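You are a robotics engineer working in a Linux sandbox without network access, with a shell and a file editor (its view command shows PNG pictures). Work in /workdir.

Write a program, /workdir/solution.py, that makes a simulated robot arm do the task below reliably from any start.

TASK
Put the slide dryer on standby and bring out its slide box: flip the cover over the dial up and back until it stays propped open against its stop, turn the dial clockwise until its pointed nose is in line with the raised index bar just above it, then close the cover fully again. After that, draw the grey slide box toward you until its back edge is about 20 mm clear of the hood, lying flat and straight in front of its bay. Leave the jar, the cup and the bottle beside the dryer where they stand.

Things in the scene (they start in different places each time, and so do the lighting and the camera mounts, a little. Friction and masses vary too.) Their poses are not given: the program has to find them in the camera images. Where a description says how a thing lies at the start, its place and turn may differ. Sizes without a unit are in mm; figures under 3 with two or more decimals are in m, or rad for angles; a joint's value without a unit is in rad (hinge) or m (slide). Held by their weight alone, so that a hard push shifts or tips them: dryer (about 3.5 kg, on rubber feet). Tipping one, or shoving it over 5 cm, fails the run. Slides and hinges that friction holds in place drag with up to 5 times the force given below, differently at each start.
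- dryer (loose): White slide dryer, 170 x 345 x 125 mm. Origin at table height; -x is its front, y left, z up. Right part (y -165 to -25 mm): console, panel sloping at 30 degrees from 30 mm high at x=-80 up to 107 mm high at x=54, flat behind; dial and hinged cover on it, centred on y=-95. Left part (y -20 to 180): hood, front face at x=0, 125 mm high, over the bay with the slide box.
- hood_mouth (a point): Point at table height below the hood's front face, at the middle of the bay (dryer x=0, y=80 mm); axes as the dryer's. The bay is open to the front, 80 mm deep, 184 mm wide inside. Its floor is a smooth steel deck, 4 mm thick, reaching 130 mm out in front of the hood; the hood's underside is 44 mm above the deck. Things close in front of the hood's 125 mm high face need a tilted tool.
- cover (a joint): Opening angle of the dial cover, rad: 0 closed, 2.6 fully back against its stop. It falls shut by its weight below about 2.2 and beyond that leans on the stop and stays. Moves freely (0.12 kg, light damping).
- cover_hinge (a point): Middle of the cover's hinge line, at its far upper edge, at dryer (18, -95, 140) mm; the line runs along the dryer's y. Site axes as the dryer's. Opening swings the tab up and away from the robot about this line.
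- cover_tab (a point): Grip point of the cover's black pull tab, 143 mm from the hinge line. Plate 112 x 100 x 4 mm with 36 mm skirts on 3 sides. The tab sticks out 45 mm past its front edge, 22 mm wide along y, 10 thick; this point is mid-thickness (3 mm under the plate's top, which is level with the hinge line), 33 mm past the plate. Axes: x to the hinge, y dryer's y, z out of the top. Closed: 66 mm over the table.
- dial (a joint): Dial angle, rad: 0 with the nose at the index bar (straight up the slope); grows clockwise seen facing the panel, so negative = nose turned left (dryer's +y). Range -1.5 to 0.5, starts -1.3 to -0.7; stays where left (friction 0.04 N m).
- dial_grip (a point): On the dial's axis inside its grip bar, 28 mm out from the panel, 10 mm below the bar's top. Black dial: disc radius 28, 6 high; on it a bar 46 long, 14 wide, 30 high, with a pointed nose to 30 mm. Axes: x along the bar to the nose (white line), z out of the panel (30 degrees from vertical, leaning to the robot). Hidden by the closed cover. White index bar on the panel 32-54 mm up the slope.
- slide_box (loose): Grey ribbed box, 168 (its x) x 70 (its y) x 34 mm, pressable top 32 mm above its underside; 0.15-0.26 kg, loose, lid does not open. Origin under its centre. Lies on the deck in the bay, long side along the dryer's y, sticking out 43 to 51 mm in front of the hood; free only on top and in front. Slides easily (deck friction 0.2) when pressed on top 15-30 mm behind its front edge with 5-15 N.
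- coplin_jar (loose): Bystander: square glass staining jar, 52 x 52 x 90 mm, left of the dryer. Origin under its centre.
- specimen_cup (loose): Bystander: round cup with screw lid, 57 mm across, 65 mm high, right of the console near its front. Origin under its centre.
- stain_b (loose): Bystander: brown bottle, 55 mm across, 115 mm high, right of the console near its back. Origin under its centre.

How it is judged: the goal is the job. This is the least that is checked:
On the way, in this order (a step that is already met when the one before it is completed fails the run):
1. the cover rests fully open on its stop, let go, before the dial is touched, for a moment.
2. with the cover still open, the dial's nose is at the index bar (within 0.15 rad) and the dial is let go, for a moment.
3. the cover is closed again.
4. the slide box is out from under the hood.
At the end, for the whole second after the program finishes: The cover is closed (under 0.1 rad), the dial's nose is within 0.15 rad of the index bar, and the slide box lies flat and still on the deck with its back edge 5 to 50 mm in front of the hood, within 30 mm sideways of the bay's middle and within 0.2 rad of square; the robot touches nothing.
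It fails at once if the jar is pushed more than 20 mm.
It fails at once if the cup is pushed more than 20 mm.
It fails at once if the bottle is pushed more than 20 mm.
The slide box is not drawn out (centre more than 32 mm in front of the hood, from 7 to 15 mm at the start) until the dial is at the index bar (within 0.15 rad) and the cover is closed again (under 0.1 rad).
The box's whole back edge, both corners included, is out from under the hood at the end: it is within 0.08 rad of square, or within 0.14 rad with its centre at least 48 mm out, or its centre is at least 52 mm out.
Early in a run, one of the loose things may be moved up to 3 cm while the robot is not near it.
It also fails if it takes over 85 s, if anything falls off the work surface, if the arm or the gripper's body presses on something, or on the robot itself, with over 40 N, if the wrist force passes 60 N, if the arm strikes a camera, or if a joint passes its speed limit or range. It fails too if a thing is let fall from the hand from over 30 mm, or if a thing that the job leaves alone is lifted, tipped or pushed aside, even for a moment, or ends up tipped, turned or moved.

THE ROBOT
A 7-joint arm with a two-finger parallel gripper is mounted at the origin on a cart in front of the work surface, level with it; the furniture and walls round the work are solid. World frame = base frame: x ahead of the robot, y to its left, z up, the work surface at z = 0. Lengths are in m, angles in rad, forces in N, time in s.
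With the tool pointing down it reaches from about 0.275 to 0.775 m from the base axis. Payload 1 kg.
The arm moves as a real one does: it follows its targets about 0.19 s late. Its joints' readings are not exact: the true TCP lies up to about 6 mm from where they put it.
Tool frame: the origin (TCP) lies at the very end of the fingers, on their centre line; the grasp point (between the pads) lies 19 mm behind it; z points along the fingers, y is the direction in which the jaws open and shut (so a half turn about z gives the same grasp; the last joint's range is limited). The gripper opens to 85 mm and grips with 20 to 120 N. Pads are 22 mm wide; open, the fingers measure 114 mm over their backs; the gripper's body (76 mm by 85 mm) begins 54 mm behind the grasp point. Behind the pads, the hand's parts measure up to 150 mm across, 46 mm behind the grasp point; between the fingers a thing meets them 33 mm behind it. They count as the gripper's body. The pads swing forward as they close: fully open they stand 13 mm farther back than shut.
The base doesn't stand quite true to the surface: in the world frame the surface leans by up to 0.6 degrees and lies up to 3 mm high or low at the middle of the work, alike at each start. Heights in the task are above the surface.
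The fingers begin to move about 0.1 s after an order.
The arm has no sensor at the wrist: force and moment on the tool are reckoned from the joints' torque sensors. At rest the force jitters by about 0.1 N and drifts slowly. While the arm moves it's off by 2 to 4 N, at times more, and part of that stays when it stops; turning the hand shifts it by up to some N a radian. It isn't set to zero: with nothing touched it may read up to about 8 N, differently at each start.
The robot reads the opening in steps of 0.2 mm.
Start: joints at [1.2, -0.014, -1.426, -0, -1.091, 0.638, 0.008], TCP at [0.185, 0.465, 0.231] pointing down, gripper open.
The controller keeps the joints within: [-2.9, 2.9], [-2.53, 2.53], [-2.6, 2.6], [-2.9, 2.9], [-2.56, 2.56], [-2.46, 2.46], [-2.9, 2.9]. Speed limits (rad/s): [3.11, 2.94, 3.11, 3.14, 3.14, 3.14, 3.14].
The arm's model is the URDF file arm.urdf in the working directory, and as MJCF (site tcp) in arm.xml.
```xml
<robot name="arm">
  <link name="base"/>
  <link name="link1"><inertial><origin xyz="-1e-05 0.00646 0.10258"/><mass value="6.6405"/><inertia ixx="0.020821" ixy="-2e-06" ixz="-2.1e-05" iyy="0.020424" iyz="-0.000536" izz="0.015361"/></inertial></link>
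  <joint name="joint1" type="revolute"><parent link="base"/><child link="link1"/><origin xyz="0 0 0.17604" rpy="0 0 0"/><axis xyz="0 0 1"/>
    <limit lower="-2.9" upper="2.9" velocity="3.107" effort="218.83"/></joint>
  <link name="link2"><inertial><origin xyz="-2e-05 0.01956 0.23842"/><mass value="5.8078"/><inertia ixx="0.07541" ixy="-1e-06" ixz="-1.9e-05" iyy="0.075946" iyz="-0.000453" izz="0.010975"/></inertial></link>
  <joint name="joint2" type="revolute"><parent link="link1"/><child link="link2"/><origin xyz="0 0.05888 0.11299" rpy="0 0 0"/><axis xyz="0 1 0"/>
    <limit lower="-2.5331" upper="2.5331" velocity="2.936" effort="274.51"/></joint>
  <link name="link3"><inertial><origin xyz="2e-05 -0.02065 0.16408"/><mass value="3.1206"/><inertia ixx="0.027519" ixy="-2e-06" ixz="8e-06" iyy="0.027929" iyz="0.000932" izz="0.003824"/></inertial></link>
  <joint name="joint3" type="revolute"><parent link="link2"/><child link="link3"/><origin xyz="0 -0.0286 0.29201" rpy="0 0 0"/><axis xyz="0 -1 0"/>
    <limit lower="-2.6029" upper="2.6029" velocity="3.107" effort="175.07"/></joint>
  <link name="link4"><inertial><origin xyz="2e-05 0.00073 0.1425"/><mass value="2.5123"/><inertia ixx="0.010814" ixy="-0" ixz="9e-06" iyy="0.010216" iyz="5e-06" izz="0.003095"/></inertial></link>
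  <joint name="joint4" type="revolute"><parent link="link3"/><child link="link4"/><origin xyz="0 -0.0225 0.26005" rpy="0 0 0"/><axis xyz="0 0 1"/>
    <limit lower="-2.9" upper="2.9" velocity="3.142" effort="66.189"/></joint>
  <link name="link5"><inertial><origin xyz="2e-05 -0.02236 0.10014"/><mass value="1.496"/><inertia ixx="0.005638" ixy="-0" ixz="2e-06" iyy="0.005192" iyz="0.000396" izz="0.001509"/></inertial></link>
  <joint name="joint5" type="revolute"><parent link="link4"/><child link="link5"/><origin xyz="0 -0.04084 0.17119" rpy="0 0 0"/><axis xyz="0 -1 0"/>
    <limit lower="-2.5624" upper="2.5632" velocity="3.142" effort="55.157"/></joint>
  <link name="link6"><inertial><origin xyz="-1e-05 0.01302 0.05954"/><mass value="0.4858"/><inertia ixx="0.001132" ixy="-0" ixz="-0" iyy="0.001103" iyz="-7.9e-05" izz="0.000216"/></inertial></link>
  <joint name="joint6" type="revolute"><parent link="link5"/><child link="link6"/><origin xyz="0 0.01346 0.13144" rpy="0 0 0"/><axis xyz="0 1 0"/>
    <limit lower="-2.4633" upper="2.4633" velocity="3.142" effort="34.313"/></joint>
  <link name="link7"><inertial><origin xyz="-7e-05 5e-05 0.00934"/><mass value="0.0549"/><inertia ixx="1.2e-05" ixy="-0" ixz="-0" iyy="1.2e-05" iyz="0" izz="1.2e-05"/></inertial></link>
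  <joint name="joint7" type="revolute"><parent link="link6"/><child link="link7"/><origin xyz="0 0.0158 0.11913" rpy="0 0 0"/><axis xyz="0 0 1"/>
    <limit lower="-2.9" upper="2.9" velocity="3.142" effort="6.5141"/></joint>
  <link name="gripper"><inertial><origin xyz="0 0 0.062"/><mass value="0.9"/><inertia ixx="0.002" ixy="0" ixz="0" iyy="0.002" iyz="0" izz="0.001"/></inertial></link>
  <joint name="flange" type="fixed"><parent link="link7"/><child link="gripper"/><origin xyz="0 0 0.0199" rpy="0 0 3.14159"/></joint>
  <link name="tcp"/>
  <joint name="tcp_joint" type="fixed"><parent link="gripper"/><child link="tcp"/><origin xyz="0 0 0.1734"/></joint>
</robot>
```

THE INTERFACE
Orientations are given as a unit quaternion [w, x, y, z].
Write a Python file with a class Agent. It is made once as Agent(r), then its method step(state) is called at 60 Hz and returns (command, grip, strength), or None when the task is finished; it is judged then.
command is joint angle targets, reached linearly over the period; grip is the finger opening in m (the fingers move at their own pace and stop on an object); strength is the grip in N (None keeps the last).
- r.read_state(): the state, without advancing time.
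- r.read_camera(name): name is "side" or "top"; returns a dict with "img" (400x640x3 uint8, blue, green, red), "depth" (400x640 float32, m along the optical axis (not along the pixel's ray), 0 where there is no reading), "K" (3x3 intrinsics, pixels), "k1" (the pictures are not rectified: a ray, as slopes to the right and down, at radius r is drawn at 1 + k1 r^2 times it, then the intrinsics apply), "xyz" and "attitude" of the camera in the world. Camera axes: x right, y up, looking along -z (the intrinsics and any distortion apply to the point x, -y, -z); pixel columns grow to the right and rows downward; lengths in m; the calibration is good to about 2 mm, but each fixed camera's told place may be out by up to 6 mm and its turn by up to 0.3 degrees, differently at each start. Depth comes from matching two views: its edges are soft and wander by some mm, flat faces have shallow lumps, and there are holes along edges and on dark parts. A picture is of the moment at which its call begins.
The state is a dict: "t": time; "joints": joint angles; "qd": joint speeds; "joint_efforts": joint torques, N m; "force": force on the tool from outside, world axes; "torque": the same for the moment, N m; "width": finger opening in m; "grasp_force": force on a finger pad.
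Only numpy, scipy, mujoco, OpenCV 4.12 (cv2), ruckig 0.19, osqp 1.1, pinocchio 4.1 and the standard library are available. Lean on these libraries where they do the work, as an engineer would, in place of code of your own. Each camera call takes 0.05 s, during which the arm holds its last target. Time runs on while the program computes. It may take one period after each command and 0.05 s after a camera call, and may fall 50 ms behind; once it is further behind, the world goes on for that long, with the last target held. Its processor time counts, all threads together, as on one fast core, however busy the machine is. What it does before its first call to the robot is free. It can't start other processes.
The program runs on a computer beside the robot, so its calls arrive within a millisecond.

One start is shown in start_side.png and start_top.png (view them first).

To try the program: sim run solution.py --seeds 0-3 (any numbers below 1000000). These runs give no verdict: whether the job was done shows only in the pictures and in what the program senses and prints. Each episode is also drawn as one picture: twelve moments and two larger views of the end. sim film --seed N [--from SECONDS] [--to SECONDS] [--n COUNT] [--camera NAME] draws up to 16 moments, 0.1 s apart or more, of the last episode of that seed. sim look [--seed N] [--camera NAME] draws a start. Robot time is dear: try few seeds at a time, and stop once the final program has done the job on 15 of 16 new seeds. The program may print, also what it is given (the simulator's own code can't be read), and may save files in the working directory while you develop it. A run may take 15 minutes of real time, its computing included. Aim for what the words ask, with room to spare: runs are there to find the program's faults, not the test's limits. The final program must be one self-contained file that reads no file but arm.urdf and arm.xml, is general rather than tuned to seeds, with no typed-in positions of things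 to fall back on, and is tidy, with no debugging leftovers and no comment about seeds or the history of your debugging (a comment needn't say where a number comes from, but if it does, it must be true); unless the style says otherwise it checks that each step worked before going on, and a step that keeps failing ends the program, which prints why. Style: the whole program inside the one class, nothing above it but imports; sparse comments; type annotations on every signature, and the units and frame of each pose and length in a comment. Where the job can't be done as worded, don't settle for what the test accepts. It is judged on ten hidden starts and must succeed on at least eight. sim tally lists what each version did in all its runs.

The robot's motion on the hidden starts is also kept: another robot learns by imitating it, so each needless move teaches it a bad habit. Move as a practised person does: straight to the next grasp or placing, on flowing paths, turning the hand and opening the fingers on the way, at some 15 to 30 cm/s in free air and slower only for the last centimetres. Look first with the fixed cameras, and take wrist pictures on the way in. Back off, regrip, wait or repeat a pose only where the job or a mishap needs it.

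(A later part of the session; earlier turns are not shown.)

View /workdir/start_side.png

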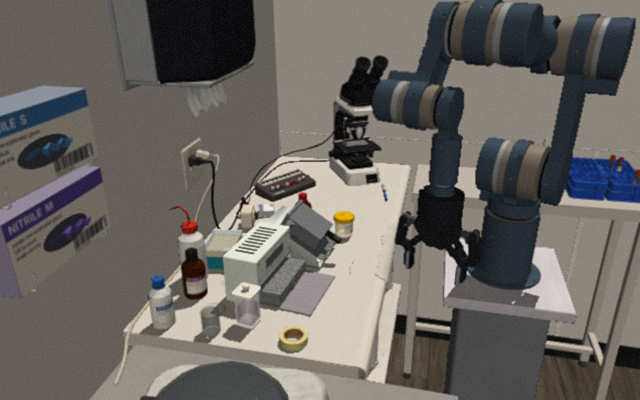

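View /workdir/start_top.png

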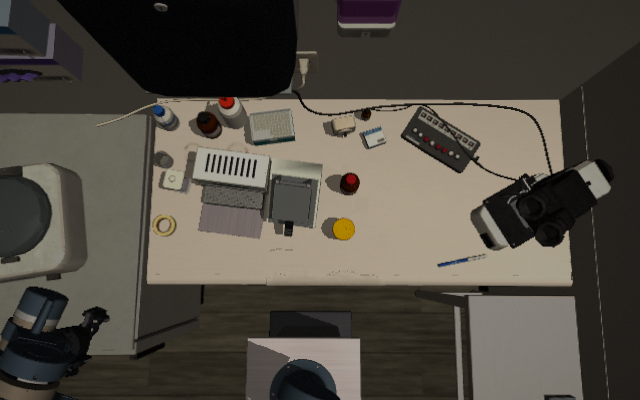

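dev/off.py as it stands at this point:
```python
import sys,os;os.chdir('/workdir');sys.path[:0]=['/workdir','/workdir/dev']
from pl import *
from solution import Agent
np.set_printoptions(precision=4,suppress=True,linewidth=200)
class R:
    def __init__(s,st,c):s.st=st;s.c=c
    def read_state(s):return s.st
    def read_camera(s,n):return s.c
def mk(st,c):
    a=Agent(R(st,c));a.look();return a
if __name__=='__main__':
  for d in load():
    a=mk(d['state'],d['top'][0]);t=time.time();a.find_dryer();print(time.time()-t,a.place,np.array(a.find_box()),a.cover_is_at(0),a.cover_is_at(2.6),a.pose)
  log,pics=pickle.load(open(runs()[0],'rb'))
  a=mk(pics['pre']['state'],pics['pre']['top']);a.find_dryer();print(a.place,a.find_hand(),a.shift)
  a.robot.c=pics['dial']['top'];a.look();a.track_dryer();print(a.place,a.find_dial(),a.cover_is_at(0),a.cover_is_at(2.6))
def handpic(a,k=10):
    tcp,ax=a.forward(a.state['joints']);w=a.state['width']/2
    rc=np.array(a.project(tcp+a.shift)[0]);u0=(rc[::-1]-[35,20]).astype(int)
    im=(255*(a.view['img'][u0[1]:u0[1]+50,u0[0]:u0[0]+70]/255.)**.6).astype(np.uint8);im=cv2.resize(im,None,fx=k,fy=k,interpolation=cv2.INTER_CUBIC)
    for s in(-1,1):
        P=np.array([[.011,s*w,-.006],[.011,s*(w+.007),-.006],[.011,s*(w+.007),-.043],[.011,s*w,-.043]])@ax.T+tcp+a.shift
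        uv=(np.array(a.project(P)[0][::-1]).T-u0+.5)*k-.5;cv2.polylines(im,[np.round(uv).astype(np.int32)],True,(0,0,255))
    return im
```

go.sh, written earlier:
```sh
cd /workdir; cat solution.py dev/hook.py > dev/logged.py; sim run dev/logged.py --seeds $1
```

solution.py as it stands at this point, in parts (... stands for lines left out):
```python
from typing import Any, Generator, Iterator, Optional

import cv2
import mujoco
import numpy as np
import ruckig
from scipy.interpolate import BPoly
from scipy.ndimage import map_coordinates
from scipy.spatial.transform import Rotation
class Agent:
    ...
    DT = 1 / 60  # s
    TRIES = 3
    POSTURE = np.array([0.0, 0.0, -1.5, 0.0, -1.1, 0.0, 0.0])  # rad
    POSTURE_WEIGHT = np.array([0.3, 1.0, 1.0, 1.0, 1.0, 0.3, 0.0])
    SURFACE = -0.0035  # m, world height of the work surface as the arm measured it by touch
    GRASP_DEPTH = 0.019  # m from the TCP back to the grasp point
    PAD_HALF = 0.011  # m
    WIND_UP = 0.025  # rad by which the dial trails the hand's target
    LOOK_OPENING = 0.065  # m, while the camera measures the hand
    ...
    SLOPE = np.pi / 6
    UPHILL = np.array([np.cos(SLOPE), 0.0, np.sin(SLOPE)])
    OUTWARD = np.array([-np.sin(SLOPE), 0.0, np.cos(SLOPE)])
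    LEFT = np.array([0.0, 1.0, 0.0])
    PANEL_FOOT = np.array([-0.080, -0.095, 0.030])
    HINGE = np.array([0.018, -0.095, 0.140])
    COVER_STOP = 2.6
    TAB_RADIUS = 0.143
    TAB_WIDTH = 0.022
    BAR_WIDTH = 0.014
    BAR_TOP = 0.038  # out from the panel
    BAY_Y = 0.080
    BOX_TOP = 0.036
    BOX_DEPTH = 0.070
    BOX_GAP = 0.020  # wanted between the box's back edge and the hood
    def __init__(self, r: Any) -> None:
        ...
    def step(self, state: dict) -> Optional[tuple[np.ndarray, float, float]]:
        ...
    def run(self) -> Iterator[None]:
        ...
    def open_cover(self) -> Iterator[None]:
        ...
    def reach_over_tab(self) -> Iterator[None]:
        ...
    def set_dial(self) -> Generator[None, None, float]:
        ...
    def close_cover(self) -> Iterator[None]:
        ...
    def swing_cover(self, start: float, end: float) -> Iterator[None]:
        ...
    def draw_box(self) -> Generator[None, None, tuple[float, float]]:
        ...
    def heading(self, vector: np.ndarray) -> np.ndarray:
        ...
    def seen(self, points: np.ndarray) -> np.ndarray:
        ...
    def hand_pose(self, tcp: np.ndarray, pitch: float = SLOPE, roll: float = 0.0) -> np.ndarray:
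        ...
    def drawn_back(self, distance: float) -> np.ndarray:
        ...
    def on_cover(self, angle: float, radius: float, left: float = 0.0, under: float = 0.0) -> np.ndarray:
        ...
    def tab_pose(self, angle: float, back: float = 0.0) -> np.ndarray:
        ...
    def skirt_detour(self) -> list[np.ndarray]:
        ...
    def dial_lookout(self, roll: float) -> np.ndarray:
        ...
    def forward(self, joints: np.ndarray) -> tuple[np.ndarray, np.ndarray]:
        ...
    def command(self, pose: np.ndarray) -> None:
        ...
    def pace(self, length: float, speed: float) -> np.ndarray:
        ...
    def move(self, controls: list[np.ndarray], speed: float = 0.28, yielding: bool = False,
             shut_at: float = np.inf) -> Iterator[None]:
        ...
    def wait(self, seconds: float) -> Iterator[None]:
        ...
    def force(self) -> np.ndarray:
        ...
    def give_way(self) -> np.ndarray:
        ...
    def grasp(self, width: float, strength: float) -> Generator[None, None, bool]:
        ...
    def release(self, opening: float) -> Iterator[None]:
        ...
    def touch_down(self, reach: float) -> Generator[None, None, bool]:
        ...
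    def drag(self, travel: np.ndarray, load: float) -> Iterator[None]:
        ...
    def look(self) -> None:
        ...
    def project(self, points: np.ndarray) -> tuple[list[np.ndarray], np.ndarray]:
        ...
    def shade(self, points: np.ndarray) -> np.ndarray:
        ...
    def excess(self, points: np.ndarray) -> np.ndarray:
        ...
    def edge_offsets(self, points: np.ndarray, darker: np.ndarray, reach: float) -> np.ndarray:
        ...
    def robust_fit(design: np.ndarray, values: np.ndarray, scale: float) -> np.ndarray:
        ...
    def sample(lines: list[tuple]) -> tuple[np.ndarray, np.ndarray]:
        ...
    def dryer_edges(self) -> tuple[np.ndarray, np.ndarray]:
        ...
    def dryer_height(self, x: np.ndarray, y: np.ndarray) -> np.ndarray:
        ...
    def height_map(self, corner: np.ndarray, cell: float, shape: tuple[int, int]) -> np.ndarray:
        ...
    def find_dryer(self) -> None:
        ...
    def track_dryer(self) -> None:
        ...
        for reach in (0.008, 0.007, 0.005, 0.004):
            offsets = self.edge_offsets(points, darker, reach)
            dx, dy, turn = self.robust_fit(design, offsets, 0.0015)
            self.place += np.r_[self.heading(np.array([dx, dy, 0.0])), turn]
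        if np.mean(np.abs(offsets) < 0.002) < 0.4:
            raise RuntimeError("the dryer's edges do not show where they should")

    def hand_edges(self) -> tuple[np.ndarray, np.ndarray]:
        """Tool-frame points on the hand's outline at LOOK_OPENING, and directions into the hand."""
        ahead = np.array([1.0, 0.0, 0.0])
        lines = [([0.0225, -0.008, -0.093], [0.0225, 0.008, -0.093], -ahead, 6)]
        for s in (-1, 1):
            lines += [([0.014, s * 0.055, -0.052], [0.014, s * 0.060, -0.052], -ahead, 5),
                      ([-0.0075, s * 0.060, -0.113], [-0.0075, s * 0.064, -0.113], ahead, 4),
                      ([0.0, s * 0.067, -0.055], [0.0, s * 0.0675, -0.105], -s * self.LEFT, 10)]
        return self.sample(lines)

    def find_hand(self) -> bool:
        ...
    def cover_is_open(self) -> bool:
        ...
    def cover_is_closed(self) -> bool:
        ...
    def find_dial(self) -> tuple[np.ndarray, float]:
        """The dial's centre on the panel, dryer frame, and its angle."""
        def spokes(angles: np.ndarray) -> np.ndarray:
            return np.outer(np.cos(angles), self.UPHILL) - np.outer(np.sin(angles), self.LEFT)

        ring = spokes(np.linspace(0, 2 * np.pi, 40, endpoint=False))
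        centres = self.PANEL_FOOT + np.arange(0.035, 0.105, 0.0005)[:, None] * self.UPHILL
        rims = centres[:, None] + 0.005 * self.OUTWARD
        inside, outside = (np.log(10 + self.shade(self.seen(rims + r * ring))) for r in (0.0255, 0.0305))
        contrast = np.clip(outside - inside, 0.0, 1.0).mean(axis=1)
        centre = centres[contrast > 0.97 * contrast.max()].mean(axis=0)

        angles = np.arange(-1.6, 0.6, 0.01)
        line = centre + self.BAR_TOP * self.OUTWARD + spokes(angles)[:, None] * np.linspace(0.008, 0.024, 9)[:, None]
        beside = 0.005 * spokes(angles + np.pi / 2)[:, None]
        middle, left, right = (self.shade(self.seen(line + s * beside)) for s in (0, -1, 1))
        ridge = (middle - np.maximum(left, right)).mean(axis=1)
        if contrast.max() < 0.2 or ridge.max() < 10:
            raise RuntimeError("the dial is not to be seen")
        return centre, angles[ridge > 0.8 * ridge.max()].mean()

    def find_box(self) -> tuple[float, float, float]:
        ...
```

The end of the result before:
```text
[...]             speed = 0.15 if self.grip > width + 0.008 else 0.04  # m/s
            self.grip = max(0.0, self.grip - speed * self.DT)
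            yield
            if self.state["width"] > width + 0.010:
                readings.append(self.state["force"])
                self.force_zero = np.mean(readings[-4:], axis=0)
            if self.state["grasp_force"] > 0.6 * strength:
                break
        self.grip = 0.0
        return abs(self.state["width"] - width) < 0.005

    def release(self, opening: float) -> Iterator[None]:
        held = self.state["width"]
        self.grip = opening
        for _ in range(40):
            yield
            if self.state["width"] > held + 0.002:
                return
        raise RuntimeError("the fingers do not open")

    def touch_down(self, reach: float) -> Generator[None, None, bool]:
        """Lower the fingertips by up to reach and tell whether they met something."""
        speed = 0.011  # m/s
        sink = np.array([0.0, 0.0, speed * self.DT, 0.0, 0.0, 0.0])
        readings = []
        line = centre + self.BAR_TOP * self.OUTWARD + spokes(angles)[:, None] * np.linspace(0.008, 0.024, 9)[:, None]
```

```bash
cd /workdir; python - <<'E'
s=open('solution.py').read()
s=s.replace("        line = centre + self.BAR_TOP * self.OUTWARD + spokes(angles)[:, None] * np.linspace(0.008, 0.024, 9)[:, None]\n","        radii = np.linspace(0.008, 0.024, 9)[:, None]  # of the white line on the bar's top\n        line = centre + self.BAR_TOP * self.OUTWARD + radii * spokes(angles)[:, None]\n")
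open('solution.py','w').write(s)
E
sim run solution.py --seeds 100-103; sim run solution.py --seeds 104-107
```

```text
seed 100: ran (24.15 s)
  peaks (forces smoothed over 0.04 s; joint_speed as a share of its limit): {'wrist_N': 19.97, 'joint_speed': 0.35}
  printed:
    Done: dial -0.03 rad from the index bar, cover closed, box 18 mm clear of the hood and 0.01 rad from square
seed 101: ran (25.65 s)
  peaks (forces smoothed over 0.04 s; joint_speed as a share of its limit): {'wrist_N': 18.93, 'joint_speed': 0.47}
  printed:
    Done: dial -0.01 rad from the index bar, cover closed, box 20 mm clear of the hood and 0.03 rad from square
seed 102: ran (23.98 s)
  peaks (forces smoothed over 0.04 s; joint_speed as a share of its limit): {'wrist_N': 17.55, 'joint_speed': 0.43}
  printed:
    Done: dial -0.07 rad from the index bar, cover closed, box 19 mm clear of the hood and -0.02 rad from square
seed 103: ran (25.12 s)
  peaks (forces smoothed over 0.04 s; joint_speed as a share of its limit): {'wrist_N': 23.82, 'joint_speed': 0.37}
  printed:
    Done: dial 0.01 rad from the index bar, cover closed, box 20 mm clear of the hood and 0.02 rad from square
seed 100 drawn, picture: /workdir/pics/film_33_100.png
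seed 101 drawn, picture: /workdir/pics/film_33_101.png
seed 102 drawn, picture: /workdir/pics/film_33_102.png
seed 103 drawn, picture: /workdir/pics/film_33_103.png
4 run
seed 104: ran (24.43 s)
  peaks (forces smoothed over 0.04 s; joint_speed as a share of its limit): {'wrist_N': 15.47, 'joint_speed': 0.43}
  printed:
    Done: dial -0.02 rad from the index bar, cover closed, box 19 mm clear of the hood and 0.03 rad from square
seed 105: ran (24.17 s)
  peaks (forces smoothed over 0.04 s; joint_speed as a share of its limit): {'wrist_N': 19.26, 'joint_speed': 0.44}
  printed:
    Done: dial -0.01 rad from the index bar, cover closed, box 19 mm clear of the hood and 0.01 rad from square
seed 106: ran (25.32 s)
  peaks (forces smoothed over 0.04 s; joint_speed as a share of its limit): {'wrist_N': 17.01, 'joint_speed': 0.38}
  printed:
    Done: dial 0.01 rad from the index bar, cover closed, box 21 mm clear of the hood and -0.02 rad from square
seed 107: ran (24.3 s)
  peaks (forces smoothed over 0.04 s; joint_speed as a share of its limit): {'wrist_N': 20.54, 'joint_speed': 0.52}
  printed:
    Done: dial -0.02 rad from the index bar, cover closed, box 19 mm clear of the hood and 0.03 rad from square
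seed 104 drawn, picture: /workdir/pics/film_37_104.png
seed 105 drawn, picture: /workdir/pics/film_37_105.png
seed 106 drawn, picture: /workdir/pics/film_37_106.png
seed 107 drawn, picture: /workdir/pics/film_37_107.png
4 run
```

View /workdir/pics/film_33_101.png

View /workdir/pics/film_33_103.png

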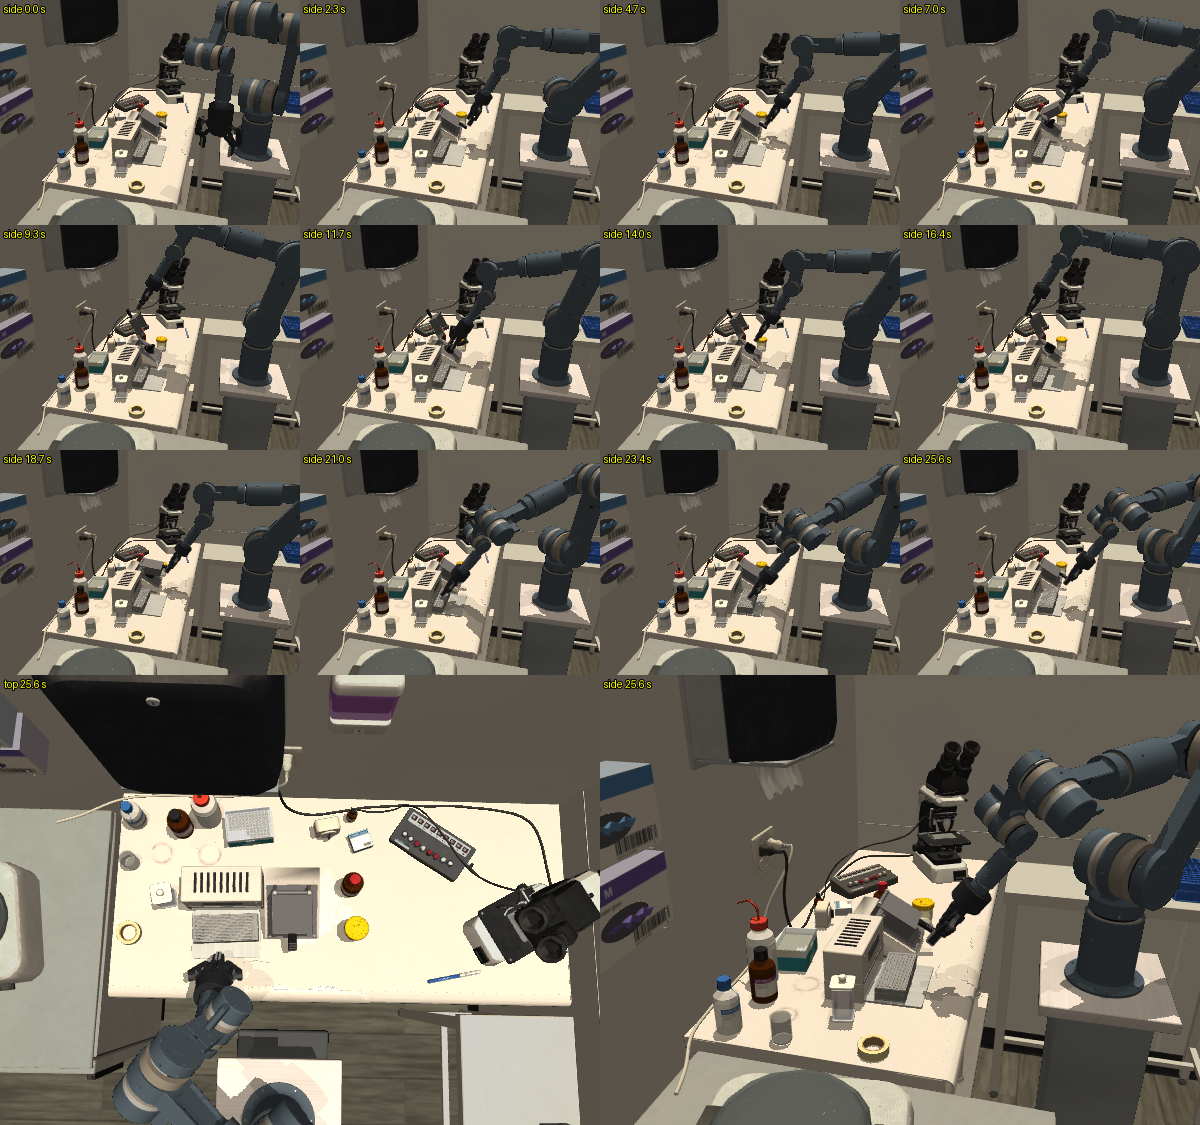

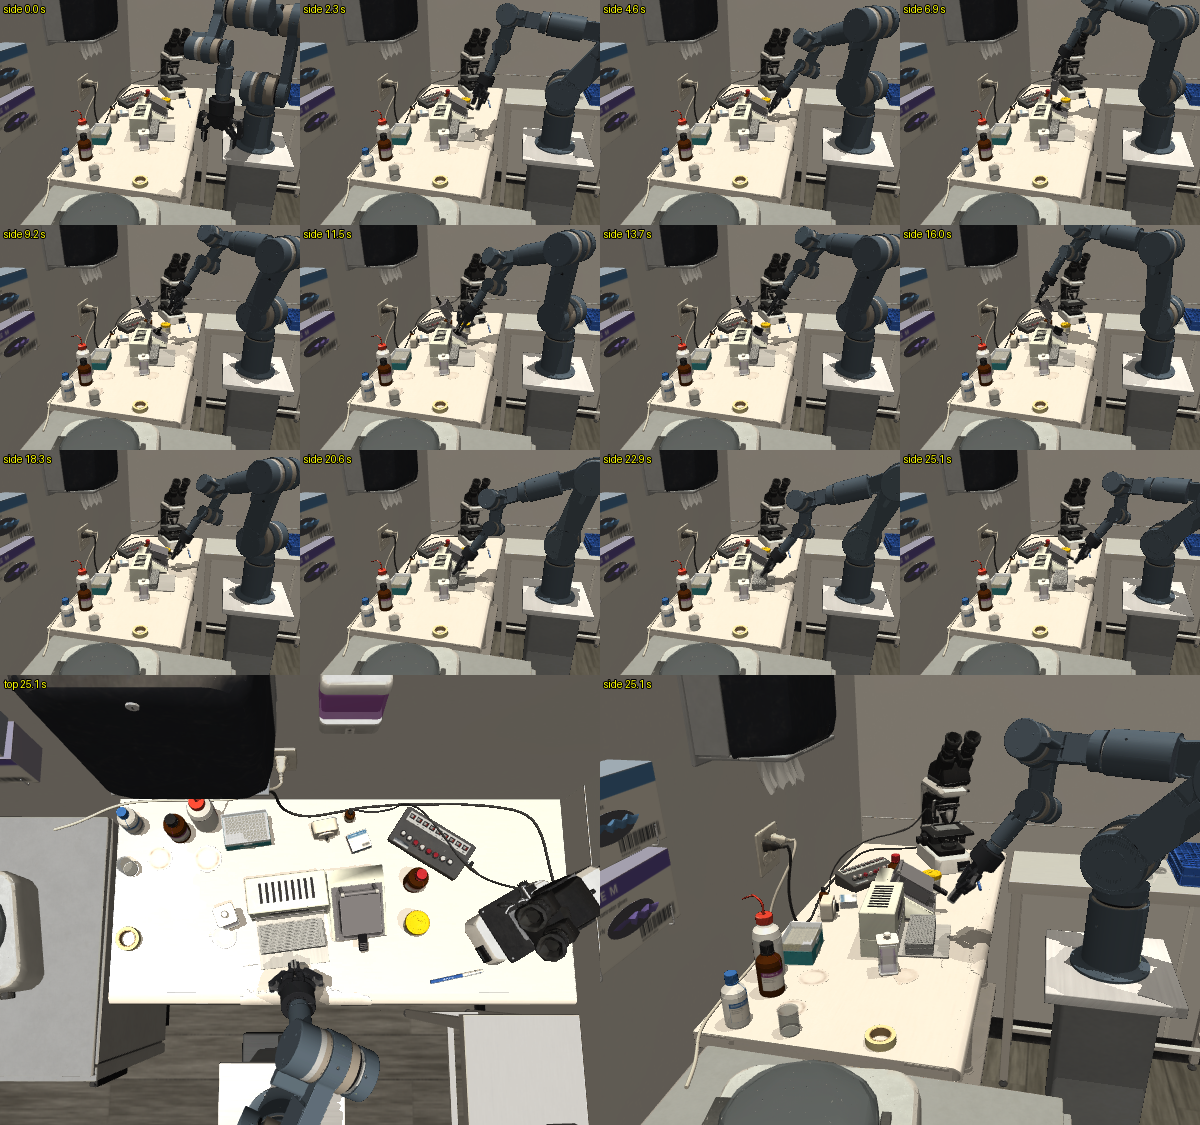

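```bash
cd /workdir; sim film --seed 101 --from 0 --to 5 --n 9 --camera top; cp $(ls -t pics/part_*101* | head -1) data/o.png; sim run solution.py --seeds 108-111 | grep -v drawn; sim run solution.py --seeds 112-115 | grep -v drawn
```

View /workdir/data/o.png

```text
picture: /workdir/pics/part_2_101.png
seed 108: ran (25.05 s)
  peaks (forces smoothed over 0.04 s; joint_speed as a share of its limit): {'wrist_N': 14.66, 'joint_speed': 0.41}
  printed:
    Done: dial 0.00 rad from the index bar, cover closed, box 19 mm clear of the hood and 0.03 rad from square
seed 109: ran (24.52 s)
  peaks (forces smoothed over 0.04 s; joint_speed as a share of its limit): {'wrist_N': 20.13, 'joint_speed': 0.4}
  printed:
    Done: dial 0.00 rad from the index bar, cover closed, box 20 mm clear of the hood and 0.02 rad from square
seed 110: ran (24.53 s)
  peaks (forces smoothed over 0.04 s; joint_speed as a share of its limit): {'wrist_N': 16.34, 'joint_speed': 0.4}
  printed:
    Done: dial 0.01 rad from the index bar, cover closed, box 20 mm clear of the hood and 0.02 rad from square
seed 111: ran (24.15 s)
  peaks (forces smoothed over 0.04 s; joint_speed as a share of its limit): {'wrist_N': 23.11, 'joint_speed': 0.44}
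  printed:
    Done: dial 0.01 rad from the index bar, cover closed, box 20 mm clear of the hood and 0.02 rad from square
4 run
seed 112: ran (24.58 s)
  peaks (forces smoothed over 0.04 s; joint_speed as a share of its limit): {'wrist_N': 17.15, 'joint_speed': 0.35}
  printed:
    Done: dial 0.00 rad from the index bar, cover closed, box 20 mm clear of the hood and -0.00 rad from square
seed 113: ran (24.37 s)
  peaks (forces smoothed over 0.04 s; joint_speed as a share of its limit): {'wrist_N': 20.15, 'joint_speed': 0.44}
  printed:
    Done: dial 0.01 rad from the index bar, cover closed, box 20 mm clear of the hood and -0.01 rad from square
seed 114: ran (24.82 s)
  peaks (forces smoothed over 0.04 s; joint_speed as a share of its limit): {'wrist_N': 17.01, 'joint_speed': 0.38}
  printed:
    Done: dial 0.03 rad from the index bar, cover closed, box 21 mm clear of the hood and -0.00 rad from square
seed 115: ran (24.73 s)
  peaks (forces smoothed over 0.04 s; joint_speed as a share of its limit): {'wrist_N': 23.58, 'joint_speed': 0.38}
  printed:
    Done: dial -0.04 rad from the index bar, cover closed, box 19 mm clear of the hood and 0.00 rad from square
4 run
```

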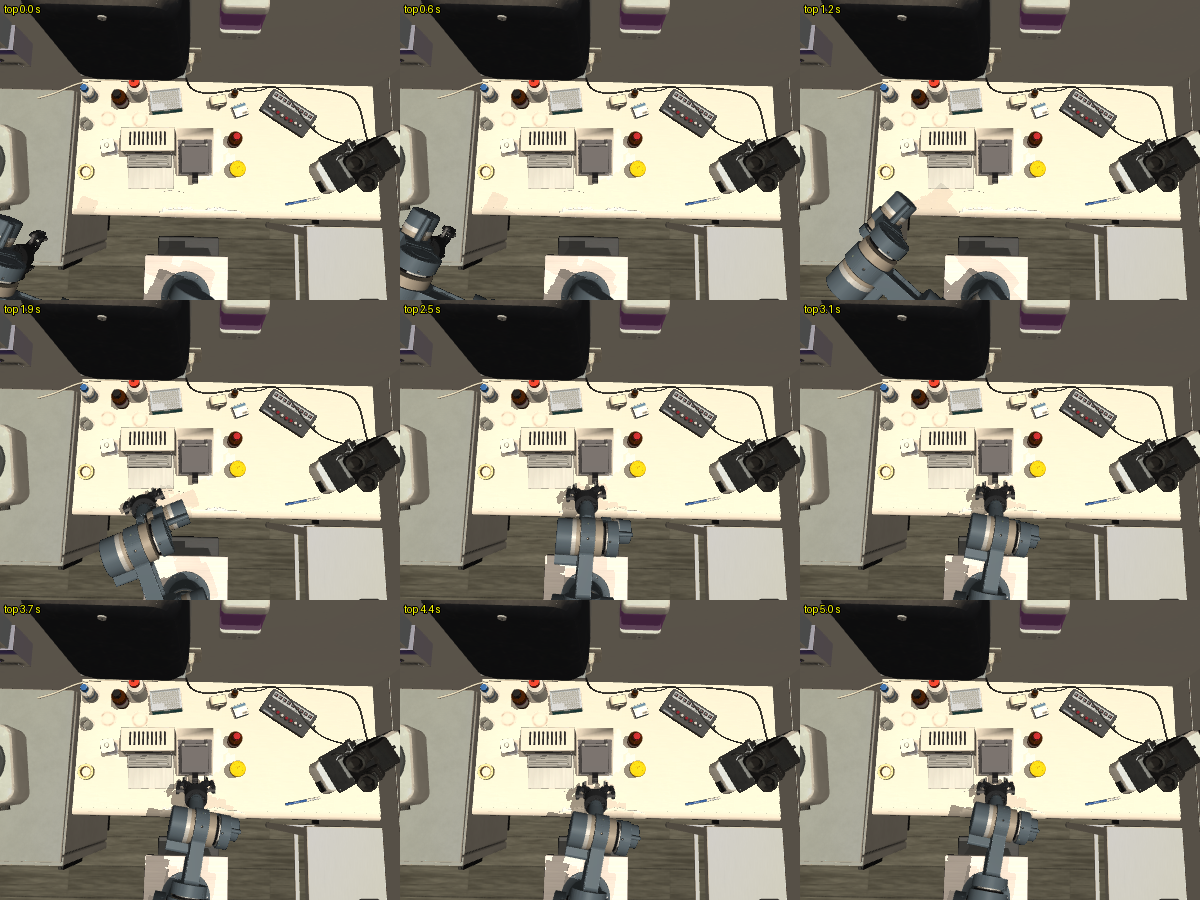

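```bash
cd /workdir; sh dev/go.sh 101-101 | head -12; cd dev; python - <<'E'
from off import *
log,pics=pickle.load(open(runs()[-1],'rb'))
class D(Agent):
    def track_dryer(s):
        print(' coarse',s.place)
        points,darker=s.edges;design = np.c_[darker[:, :2], np.cross(points, darker)[:, 2]]
        for reach in (0.008, 0.007, 0.005, 0.004):
            o=s.edge_offsets(points,darker,reach);dx,dy,t=s.robust_fit(design,o,.0015);s.place+=np.r_[s.heading(np.array([dx,dy,0])),t];print('  ',s.place,np.mean(abs(o)<.002),np.mean(np.isfinite(o)))
for p in pics[:4]:
    a=D(R(p['state'],p['view']));a.look();a.find_dryer()
cv2.imwrite('data/o.png',np.hstack([crop(p['view'],np.array([.5,.07,.05]),w=180,h=150,k=4,g=1) for p in pics[:2]]))
E
```

View /workdir/data/o.png

```text
seed 101: ran (25.65 s)
  peaks (forces smoothed over 0.04 s; joint_speed as a share of its limit): {'wrist_N': 18.93, 'joint_speed': 0.47}
  printed:
    0.00 track_dryer [ 0.5378  0.072  -0.0007  0.0314] 3ms
    2.85 track_dryer [0.5575 0.0725 0.0001 0.0368] 4ms
    3.55 track_dryer [ 0.5378  0.0719 -0.0006  0.0321] 4ms
    4.25 track_dryer [ 0.5379  0.072  -0.0014  0.0321] 4ms
    4.25 find_hand (True, array([0.0011, 0.0011, 0.0021])) 11ms
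    10.05 cover_is_open True 4ms
    10.05 track_dryer [ 0.5381  0.0726 -0.0014  0.034 ] 4ms
    10.05 find_dial (array([-0.0202, -0.095 ,  0.0645]), -0.9549999999999995) 3ms
    14.40 track_dryer [ 0.5378  0.0728 -0.0014  0.0326] 4ms
 coarse [ 0.5395  0.0695 -0.0007  0.05  ]
   [ 0.5378  0.072  -0.0007  0.0316] 0.47058823529411764 0.9901960784313726
   [ 0.5378  0.072  -0.0007  0.0316] 0.9705882352941176 0.9901960784313726
   [ 0.5378  0.072  -0.0007  0.0314] 0.9803921568627451 0.9901960784313726
   [ 0.5378  0.072  -0.0007  0.0314] 0.9656862745098039 0.9901960784313726
 coarse [0.5465 0.0695 0.0001 0.    ]
   [0.5574 0.0722 0.0001 0.0342] 0.24509803921568626 0.5588235294117647
   [0.5576 0.0725 0.0001 0.0374] 0.5735294117647058 0.5784313725490197
   [0.5575 0.0724 0.0001 0.0366] 0.553921568627451 0.5735294117647058
   [0.5575 0.0725 0.0001 0.0368] 0.5735294117647058 0.5735294117647058
 coarse [ 0.5395  0.0695 -0.0006  0.05  ]
   [ 0.5377  0.0719 -0.0006  0.032 ] 0.47549019607843135 0.9803921568627451
   [ 0.5378  0.0719 -0.0006  0.0322] 0.9362745098039216 0.9705882352941176
   [ 0.5378  0.0719 -0.0006  0.0322] 0.9558823529411765 0.9803921568627451
   [ 0.5378  0.0719 -0.0006  0.0321] 0.9558823529411765 0.9803921568627451
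 coarse [ 0.5395  0.0695 -0.0014  0.05  ]
   [ 0.5379  0.072  -0.0014  0.0321] 0.47549019607843135 0.9852941176470589
   [ 0.5379  0.072  -0.0014  0.0321] 0.9509803921568627 0.9852941176470589
   [ 0.5379  0.0721 -0.0014  0.0321] 0.9656862745098039 0.9852941176470589
   [ 0.5379  0.072  -0.0014  0.0321] 0.9558823529411765 0.9852941176470589
```

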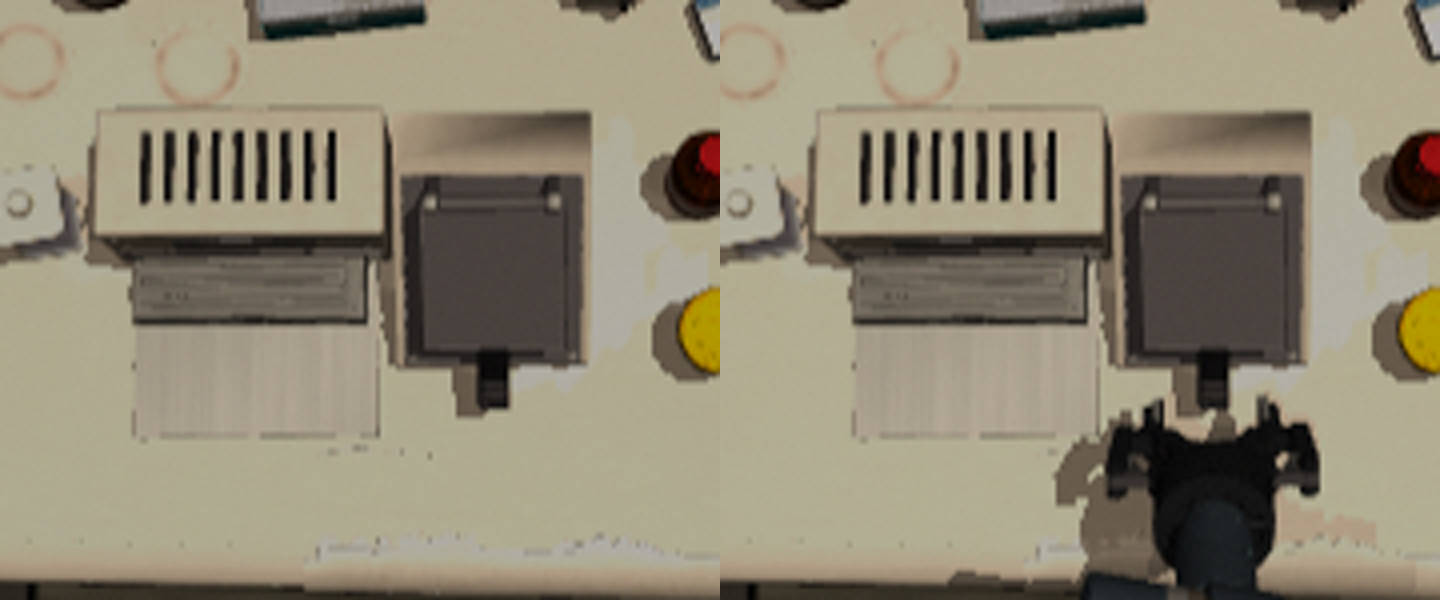

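```bash
cd /workdir; python - <<'E'
s=open('solution.py').read()
def R(a,b):
    global s
    assert a in s,a
    s=s.replace(a,b)
a=s.index("    def track_dryer(");b=s.index("    def hand_edges(")
s=s[:a]+'''    def fit_edges(self) -> float:
        """Refine the place; return the share of edge points that agree, along the worse of x and y."""
        points, darker = self.edges
        design = np.c_[darker[:, :2], np.cross(points, darker)[:, 2]]
        for reach in (0.008, 0.007, 0.005, 0.004):
            offsets = self.edge_offsets(points, darker, reach)
            dx, dy, turn = self.robust_fit(design, offsets, 0.0015)
            self.place = self.place + np.r_[self.heading(np.array([dx, dy, 0.0])), turn]
        return min(np.mean(np.abs(offsets[darker[:, axis] != 0]) < 0.002) for axis in (0, 1))

    def track_dryer(self) -> None:
        """Fit the dryer's edges from its last place and, if they fit poorly, from places round it."""
        start, fits = self.place, []
        for dx, dy in product((0.0, -0.009, 0.009), repeat=2):  # m, seen frame
            self.place = start + [dx, dy, 0.0, 0.0]
            fits.append((self.fit_edges(), *self.place))
            if fits[-1][0] > 0.7:
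                break
        agreement, *place = max(fits)
        if agreement < 0.35:
            raise RuntimeError("the dryer's edges do not show where they should")
        self.place = np.array(place)

'''+s[b:]
R("from typing","from itertools import product\nfrom typing")
open('solution.py','w').write(s)
E
cd dev; python - <<'E'
from off import *
rng=np.random.default_rng(0);sc=[];bad=0;n=0;tm=[]
for f in runs():
    log,pics=pickle.load(open(f,'rb'))
    if len(pics)<2 or 'find_hand' not in str([list(p) for p in pics]):continue
    ref=[p for p in pics if 'find_hand' in p][0]['place'];row=[]
    for i,p in enumerate(pics):
        a=mk(p['state'],p['view']);a.place=ref.copy();row.append(a.fit_edges());true=a.place.copy()
        if i<2:
            t=time.time();a.find_dryer();tm.append(time.time()-t);assert abs(a.place-true)[[0,1]].max()<.001,(f,i,a.place,true)
            for k in range(15):
                a.place=true+rng.uniform(-1,1,4)*[.013,.010,0,.05];n+=1
                try:a.track_dryer();e=abs(a.place-true)[:2].max()>.0015
                except RuntimeError:e=True;print('refused')
                if e:bad+=1;print('BAD',a.place-true,a.fit_edges())
    print(np.round(row,2))
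print(bad,n,max(tm))
E
```

```text
[0.77 0.77 0.79 0.76 0.78 0.71]
[0.77 0.77 0.79 0.76 0.78 0.71]
[0.95 0.95 0.9  0.87 0.87]
[0.95 0.95 0.87 0.87 0.86]
[0.76 0.76 0.8  0.79 0.81 0.67]
[0.97 0.96 0.87 0.87 0.92 0.79]
[0.93 0.94 0.85 0.85 0.88 0.74]
[0.94 0.92 0.87 0.85 0.9  0.91 0.74]
[0.95 0.96 0.85 0.82 0.95 0.9  0.74]
[0.95 0.95 0.87 0.87 0.9  0.92 0.79]
[0.95 0.96 0.86 0.86 0.92 0.76]
[0.92 0.92 0.87 0.87 0.94 0.74]
[0.87 0.87 0.77 0.82 0.84 0.65]
[0.9  0.9  0.79 0.8  0.83 0.71]
[0.95 0.94 0.87 0.83 0.9  0.78]
[0.97 0.92 0.96 0.83]
[0.97 0.92 0.96 0.83 0.87 0.87 0.87 0.87 0.73 0.73]
[0.95 0.9  0.91 0.91 0.85 0.86 0.89 0.78]
0 540 0.03399062156677246
```

```bash
cd /workdir; for s in 101-101 200-203 204-207 208-211 212-215; do sim run solution.py --seeds $s | grep -v -e drawn -e printed -e ' run$'; done; sim tally solution.py
python - <<'E'
import cv2,glob,numpy as np
T=[]
for s in range(200,216):
    im=cv2.imread(sorted(glob.glob('/workdir/pics/film_*_%d.png'%s))[-1]);t=cv2.resize(im[820:1010,110:470],None,fx=1.3,fy=1.3);cv2.putText(t,str(s),(5,240),0,.7,(0,0,255),2);T.append(t)
cv2.imwrite('/workdir/data/o.png',np.vstack([np.hstack(T[i:i+4]) for i in range(0,16,4)]))
E
```

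View /workdir/data/o.png

```text
seed 101: ran (24.23 s)
  peaks (forces smoothed over 0.04 s; joint_speed as a share of its limit): {'wrist_N': 17.98, 'joint_speed': 0.46}
    Done: dial -0.03 rad from the index bar, cover closed, box 20 mm clear of the hood and 0.02 rad from square
seed 200: ran (25.17 s)
  peaks (forces smoothed over 0.04 s; joint_speed as a share of its limit): {'wrist_N': 22.67, 'joint_speed': 0.4}
    Done: dial -0.04 rad from the index bar, cover closed, box 19 mm clear of the hood and 0.02 rad from square
seed 201: ran (24.25 s)
  peaks (forces smoothed over 0.04 s; joint_speed as a share of its limit): {'wrist_N': 20.5, 'joint_speed': 0.47}
    Done: dial -0.02 rad from the index bar, cover closed, box 20 mm clear of the hood and 0.02 rad from square
seed 202: ran (24.67 s)
  peaks (forces smoothed over 0.04 s; joint_speed as a share of its limit): {'wrist_N': 14.28, 'joint_speed': 0.52}
    Done: dial -0.03 rad from the index bar, cover closed, box 19 mm clear of the hood and 0.05 rad from square
seed 203: ran (24.45 s)
  peaks (forces smoothed over 0.04 s; joint_speed as a share of its limit): {'wrist_N': 20.82, 'joint_speed': 0.39}
    Done: dial -0.01 rad from the index bar, cover closed, box 19 mm clear of the hood and 0.02 rad from square
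seed 204: ran (24.18 s)
  peaks (forces smoothed over 0.04 s; joint_speed as a share of its limit): {'wrist_N': 16.77, 'joint_speed': 0.33}
    Done: dial -0.00 rad from the index bar, cover closed, box 20 mm clear of the hood and -0.01 rad from square
seed 205: ran (24.6 s)
  peaks (forces smoothed over 0.04 s; joint_speed as a share of its limit): {'wrist_N': 15.76, 'joint_speed': 0.42}
    Done: dial 0.01 rad from the index bar, cover closed, box 19 mm clear of the hood and -0.02 rad from square
seed 206: ran (24.48 s)
  peaks (forces smoothed over 0.04 s; joint_speed as a share of its limit): {'wrist_N': 13.74, 'joint_speed': 0.46}
    Done: dial 0.01 rad from the index bar, cover closed, box 19 mm clear of the hood and 0.03 rad from square
seed 207: ran (24.67 s)
  peaks (forces smoothed over 0.04 s; joint_speed as a share of its limit): {'wrist_N': 22.76, 'joint_speed': 0.44}
    Done: dial -0.00 rad from the index bar, cover closed, box 20 mm clear of the hood and 0.02 rad from square
seed 208: ran (24.98 s)
  peaks (forces smoothed over 0.04 s; joint_speed as a share of its limit): {'wrist_N': 21.0, 'joint_speed': 0.47}
    Done: dial -0.01 rad from the index bar, cover closed, box 20 mm clear of the hood and 0.03 rad from square
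seed 209: ran (24.53 s)
  peaks (forces smoothed over 0.04 s; joint_speed as a share of its limit): {'wrist_N': 16.9, 'joint_speed': 0.35}
    Done: dial -0.01 rad from the index bar, cover closed, box 20 mm clear of the hood and 0.02 rad from square
seed 210: ran (24.23 s)
  peaks (forces smoothed over 0.04 s; joint_speed as a share of its limit): {'wrist_N': 13.78, 'joint_speed': 0.49}
    Done: dial 0.00 rad from the index bar, cover closed, box 21 mm clear of the hood and 0.01 rad from square
seed 211: ran (24.67 s)
  peaks (forces smoothed over 0.04 s; joint_speed as a share of its limit): {'wrist_N': 16.27, 'joint_speed': 0.52}
    Stopped: the slide box is out but lies 0.09 rad from square
seed 212: ran (24.87 s)
  peaks (forces smoothed over 0.04 s; joint_speed as a share of its limit): {'wrist_N': 17.67, 'joint_speed': 0.38}
    Done: dial 0.00 rad from the index bar, cover closed, box 20 mm clear of the hood and 0.02 rad from square
seed 213: ran (24.5 s)
  peaks (forces smoothed over 0.04 s; joint_speed as a share of its limit): {'wrist_N': 13.77, 'joint_speed': 0.52}
    Done: dial 0.00 rad from the index bar, cover closed, box 19 mm clear of the hood and 0.01 rad from square
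seed 214: ran (24.47 s)
  peaks (forces smoothed over 0.04 s; joint_speed as a share of its limit): {'wrist_N': 21.0, 'joint_speed': 0.44}
    Done: dial 0.01 rad from the index bar, cover closed, box 20 mm clear of the hood and -0.01 rad from square
seed 215: ran (32.0 s)
  peaks (forces smoothed over 0.04 s; joint_speed as a share of its limit): {'wrist_N': 23.09, 'joint_speed': 0.48}
    Stopped: the slide box will not move into place: its back edge is 0.011 m out
versions 1-1: 4 runs
version 2, dev/e1.py: 1 runs, on seeds 2; peak wrist force 16 N, highest fall 0 mm, largest shift of a thing to be left alone 0 mm
version 3, dev/pre.py: 6 runs, on seeds 4-9; peak wrist force 1 N, highest fall 0 mm, largest shift of a thing to be left alone 0 mm
version 4, dev/logged.py: 4 runs, on seeds 4,7-9; peak wrist force 17 N, highest fall 0 mm, largest shift of a thing to be left alone 0 mm
version 5, dev/light.py: 1 runs, on seeds 4; peak wrist force 17 N, highest fall 0 mm, largest shift of a thing to be left alone 0 mm
version 6, dev/logged.py: 5 runs, on seeds 0-3,9; peak wrist force 18 N, highest fall 0 mm, largest shift of a thing to be left alone 0 mm
version 7, dev/logged.py: 2 runs, on seeds 2-3; peak wrist force 60 N, highest fall 0 mm, largest shift of a thing to be left alone 120 mm
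version 8, dev/logged.py: 4 runs, on seeds 3,5-7; peak wrist force 17 N, highest fall 0 mm, largest shift of a thing to be left alone 0 mm
version 9, dev/fault.py: 1 runs, on seeds 10; peak wrist force 21 N, highest fall 0 mm, largest shift of a thing to be left alone 0 mm
version 10, dev/fault.py: 1 runs, on seeds 10; peak wrist force 20 N, highest fall 0 mm, largest shift of a thing to be left alone 0 mm
version 11, solution.py: 16 runs, on seeds 100-115; peak wrist force 24 N, highest fall 0 mm, largest shift of a thing to be left alone 0 mm
version 12, dev/logged.py: 1 runs, on seeds 101; peak wrist force 19 N, highest fall 0 mm, largest shift of a thing to be left alone 0 mm
version 13, solution.py as it stands: 17 runs, on seeds 101,200-215; peak wrist force 23 N, highest fall 0 mm, largest shift of a thing to be left alone 0 mm
```

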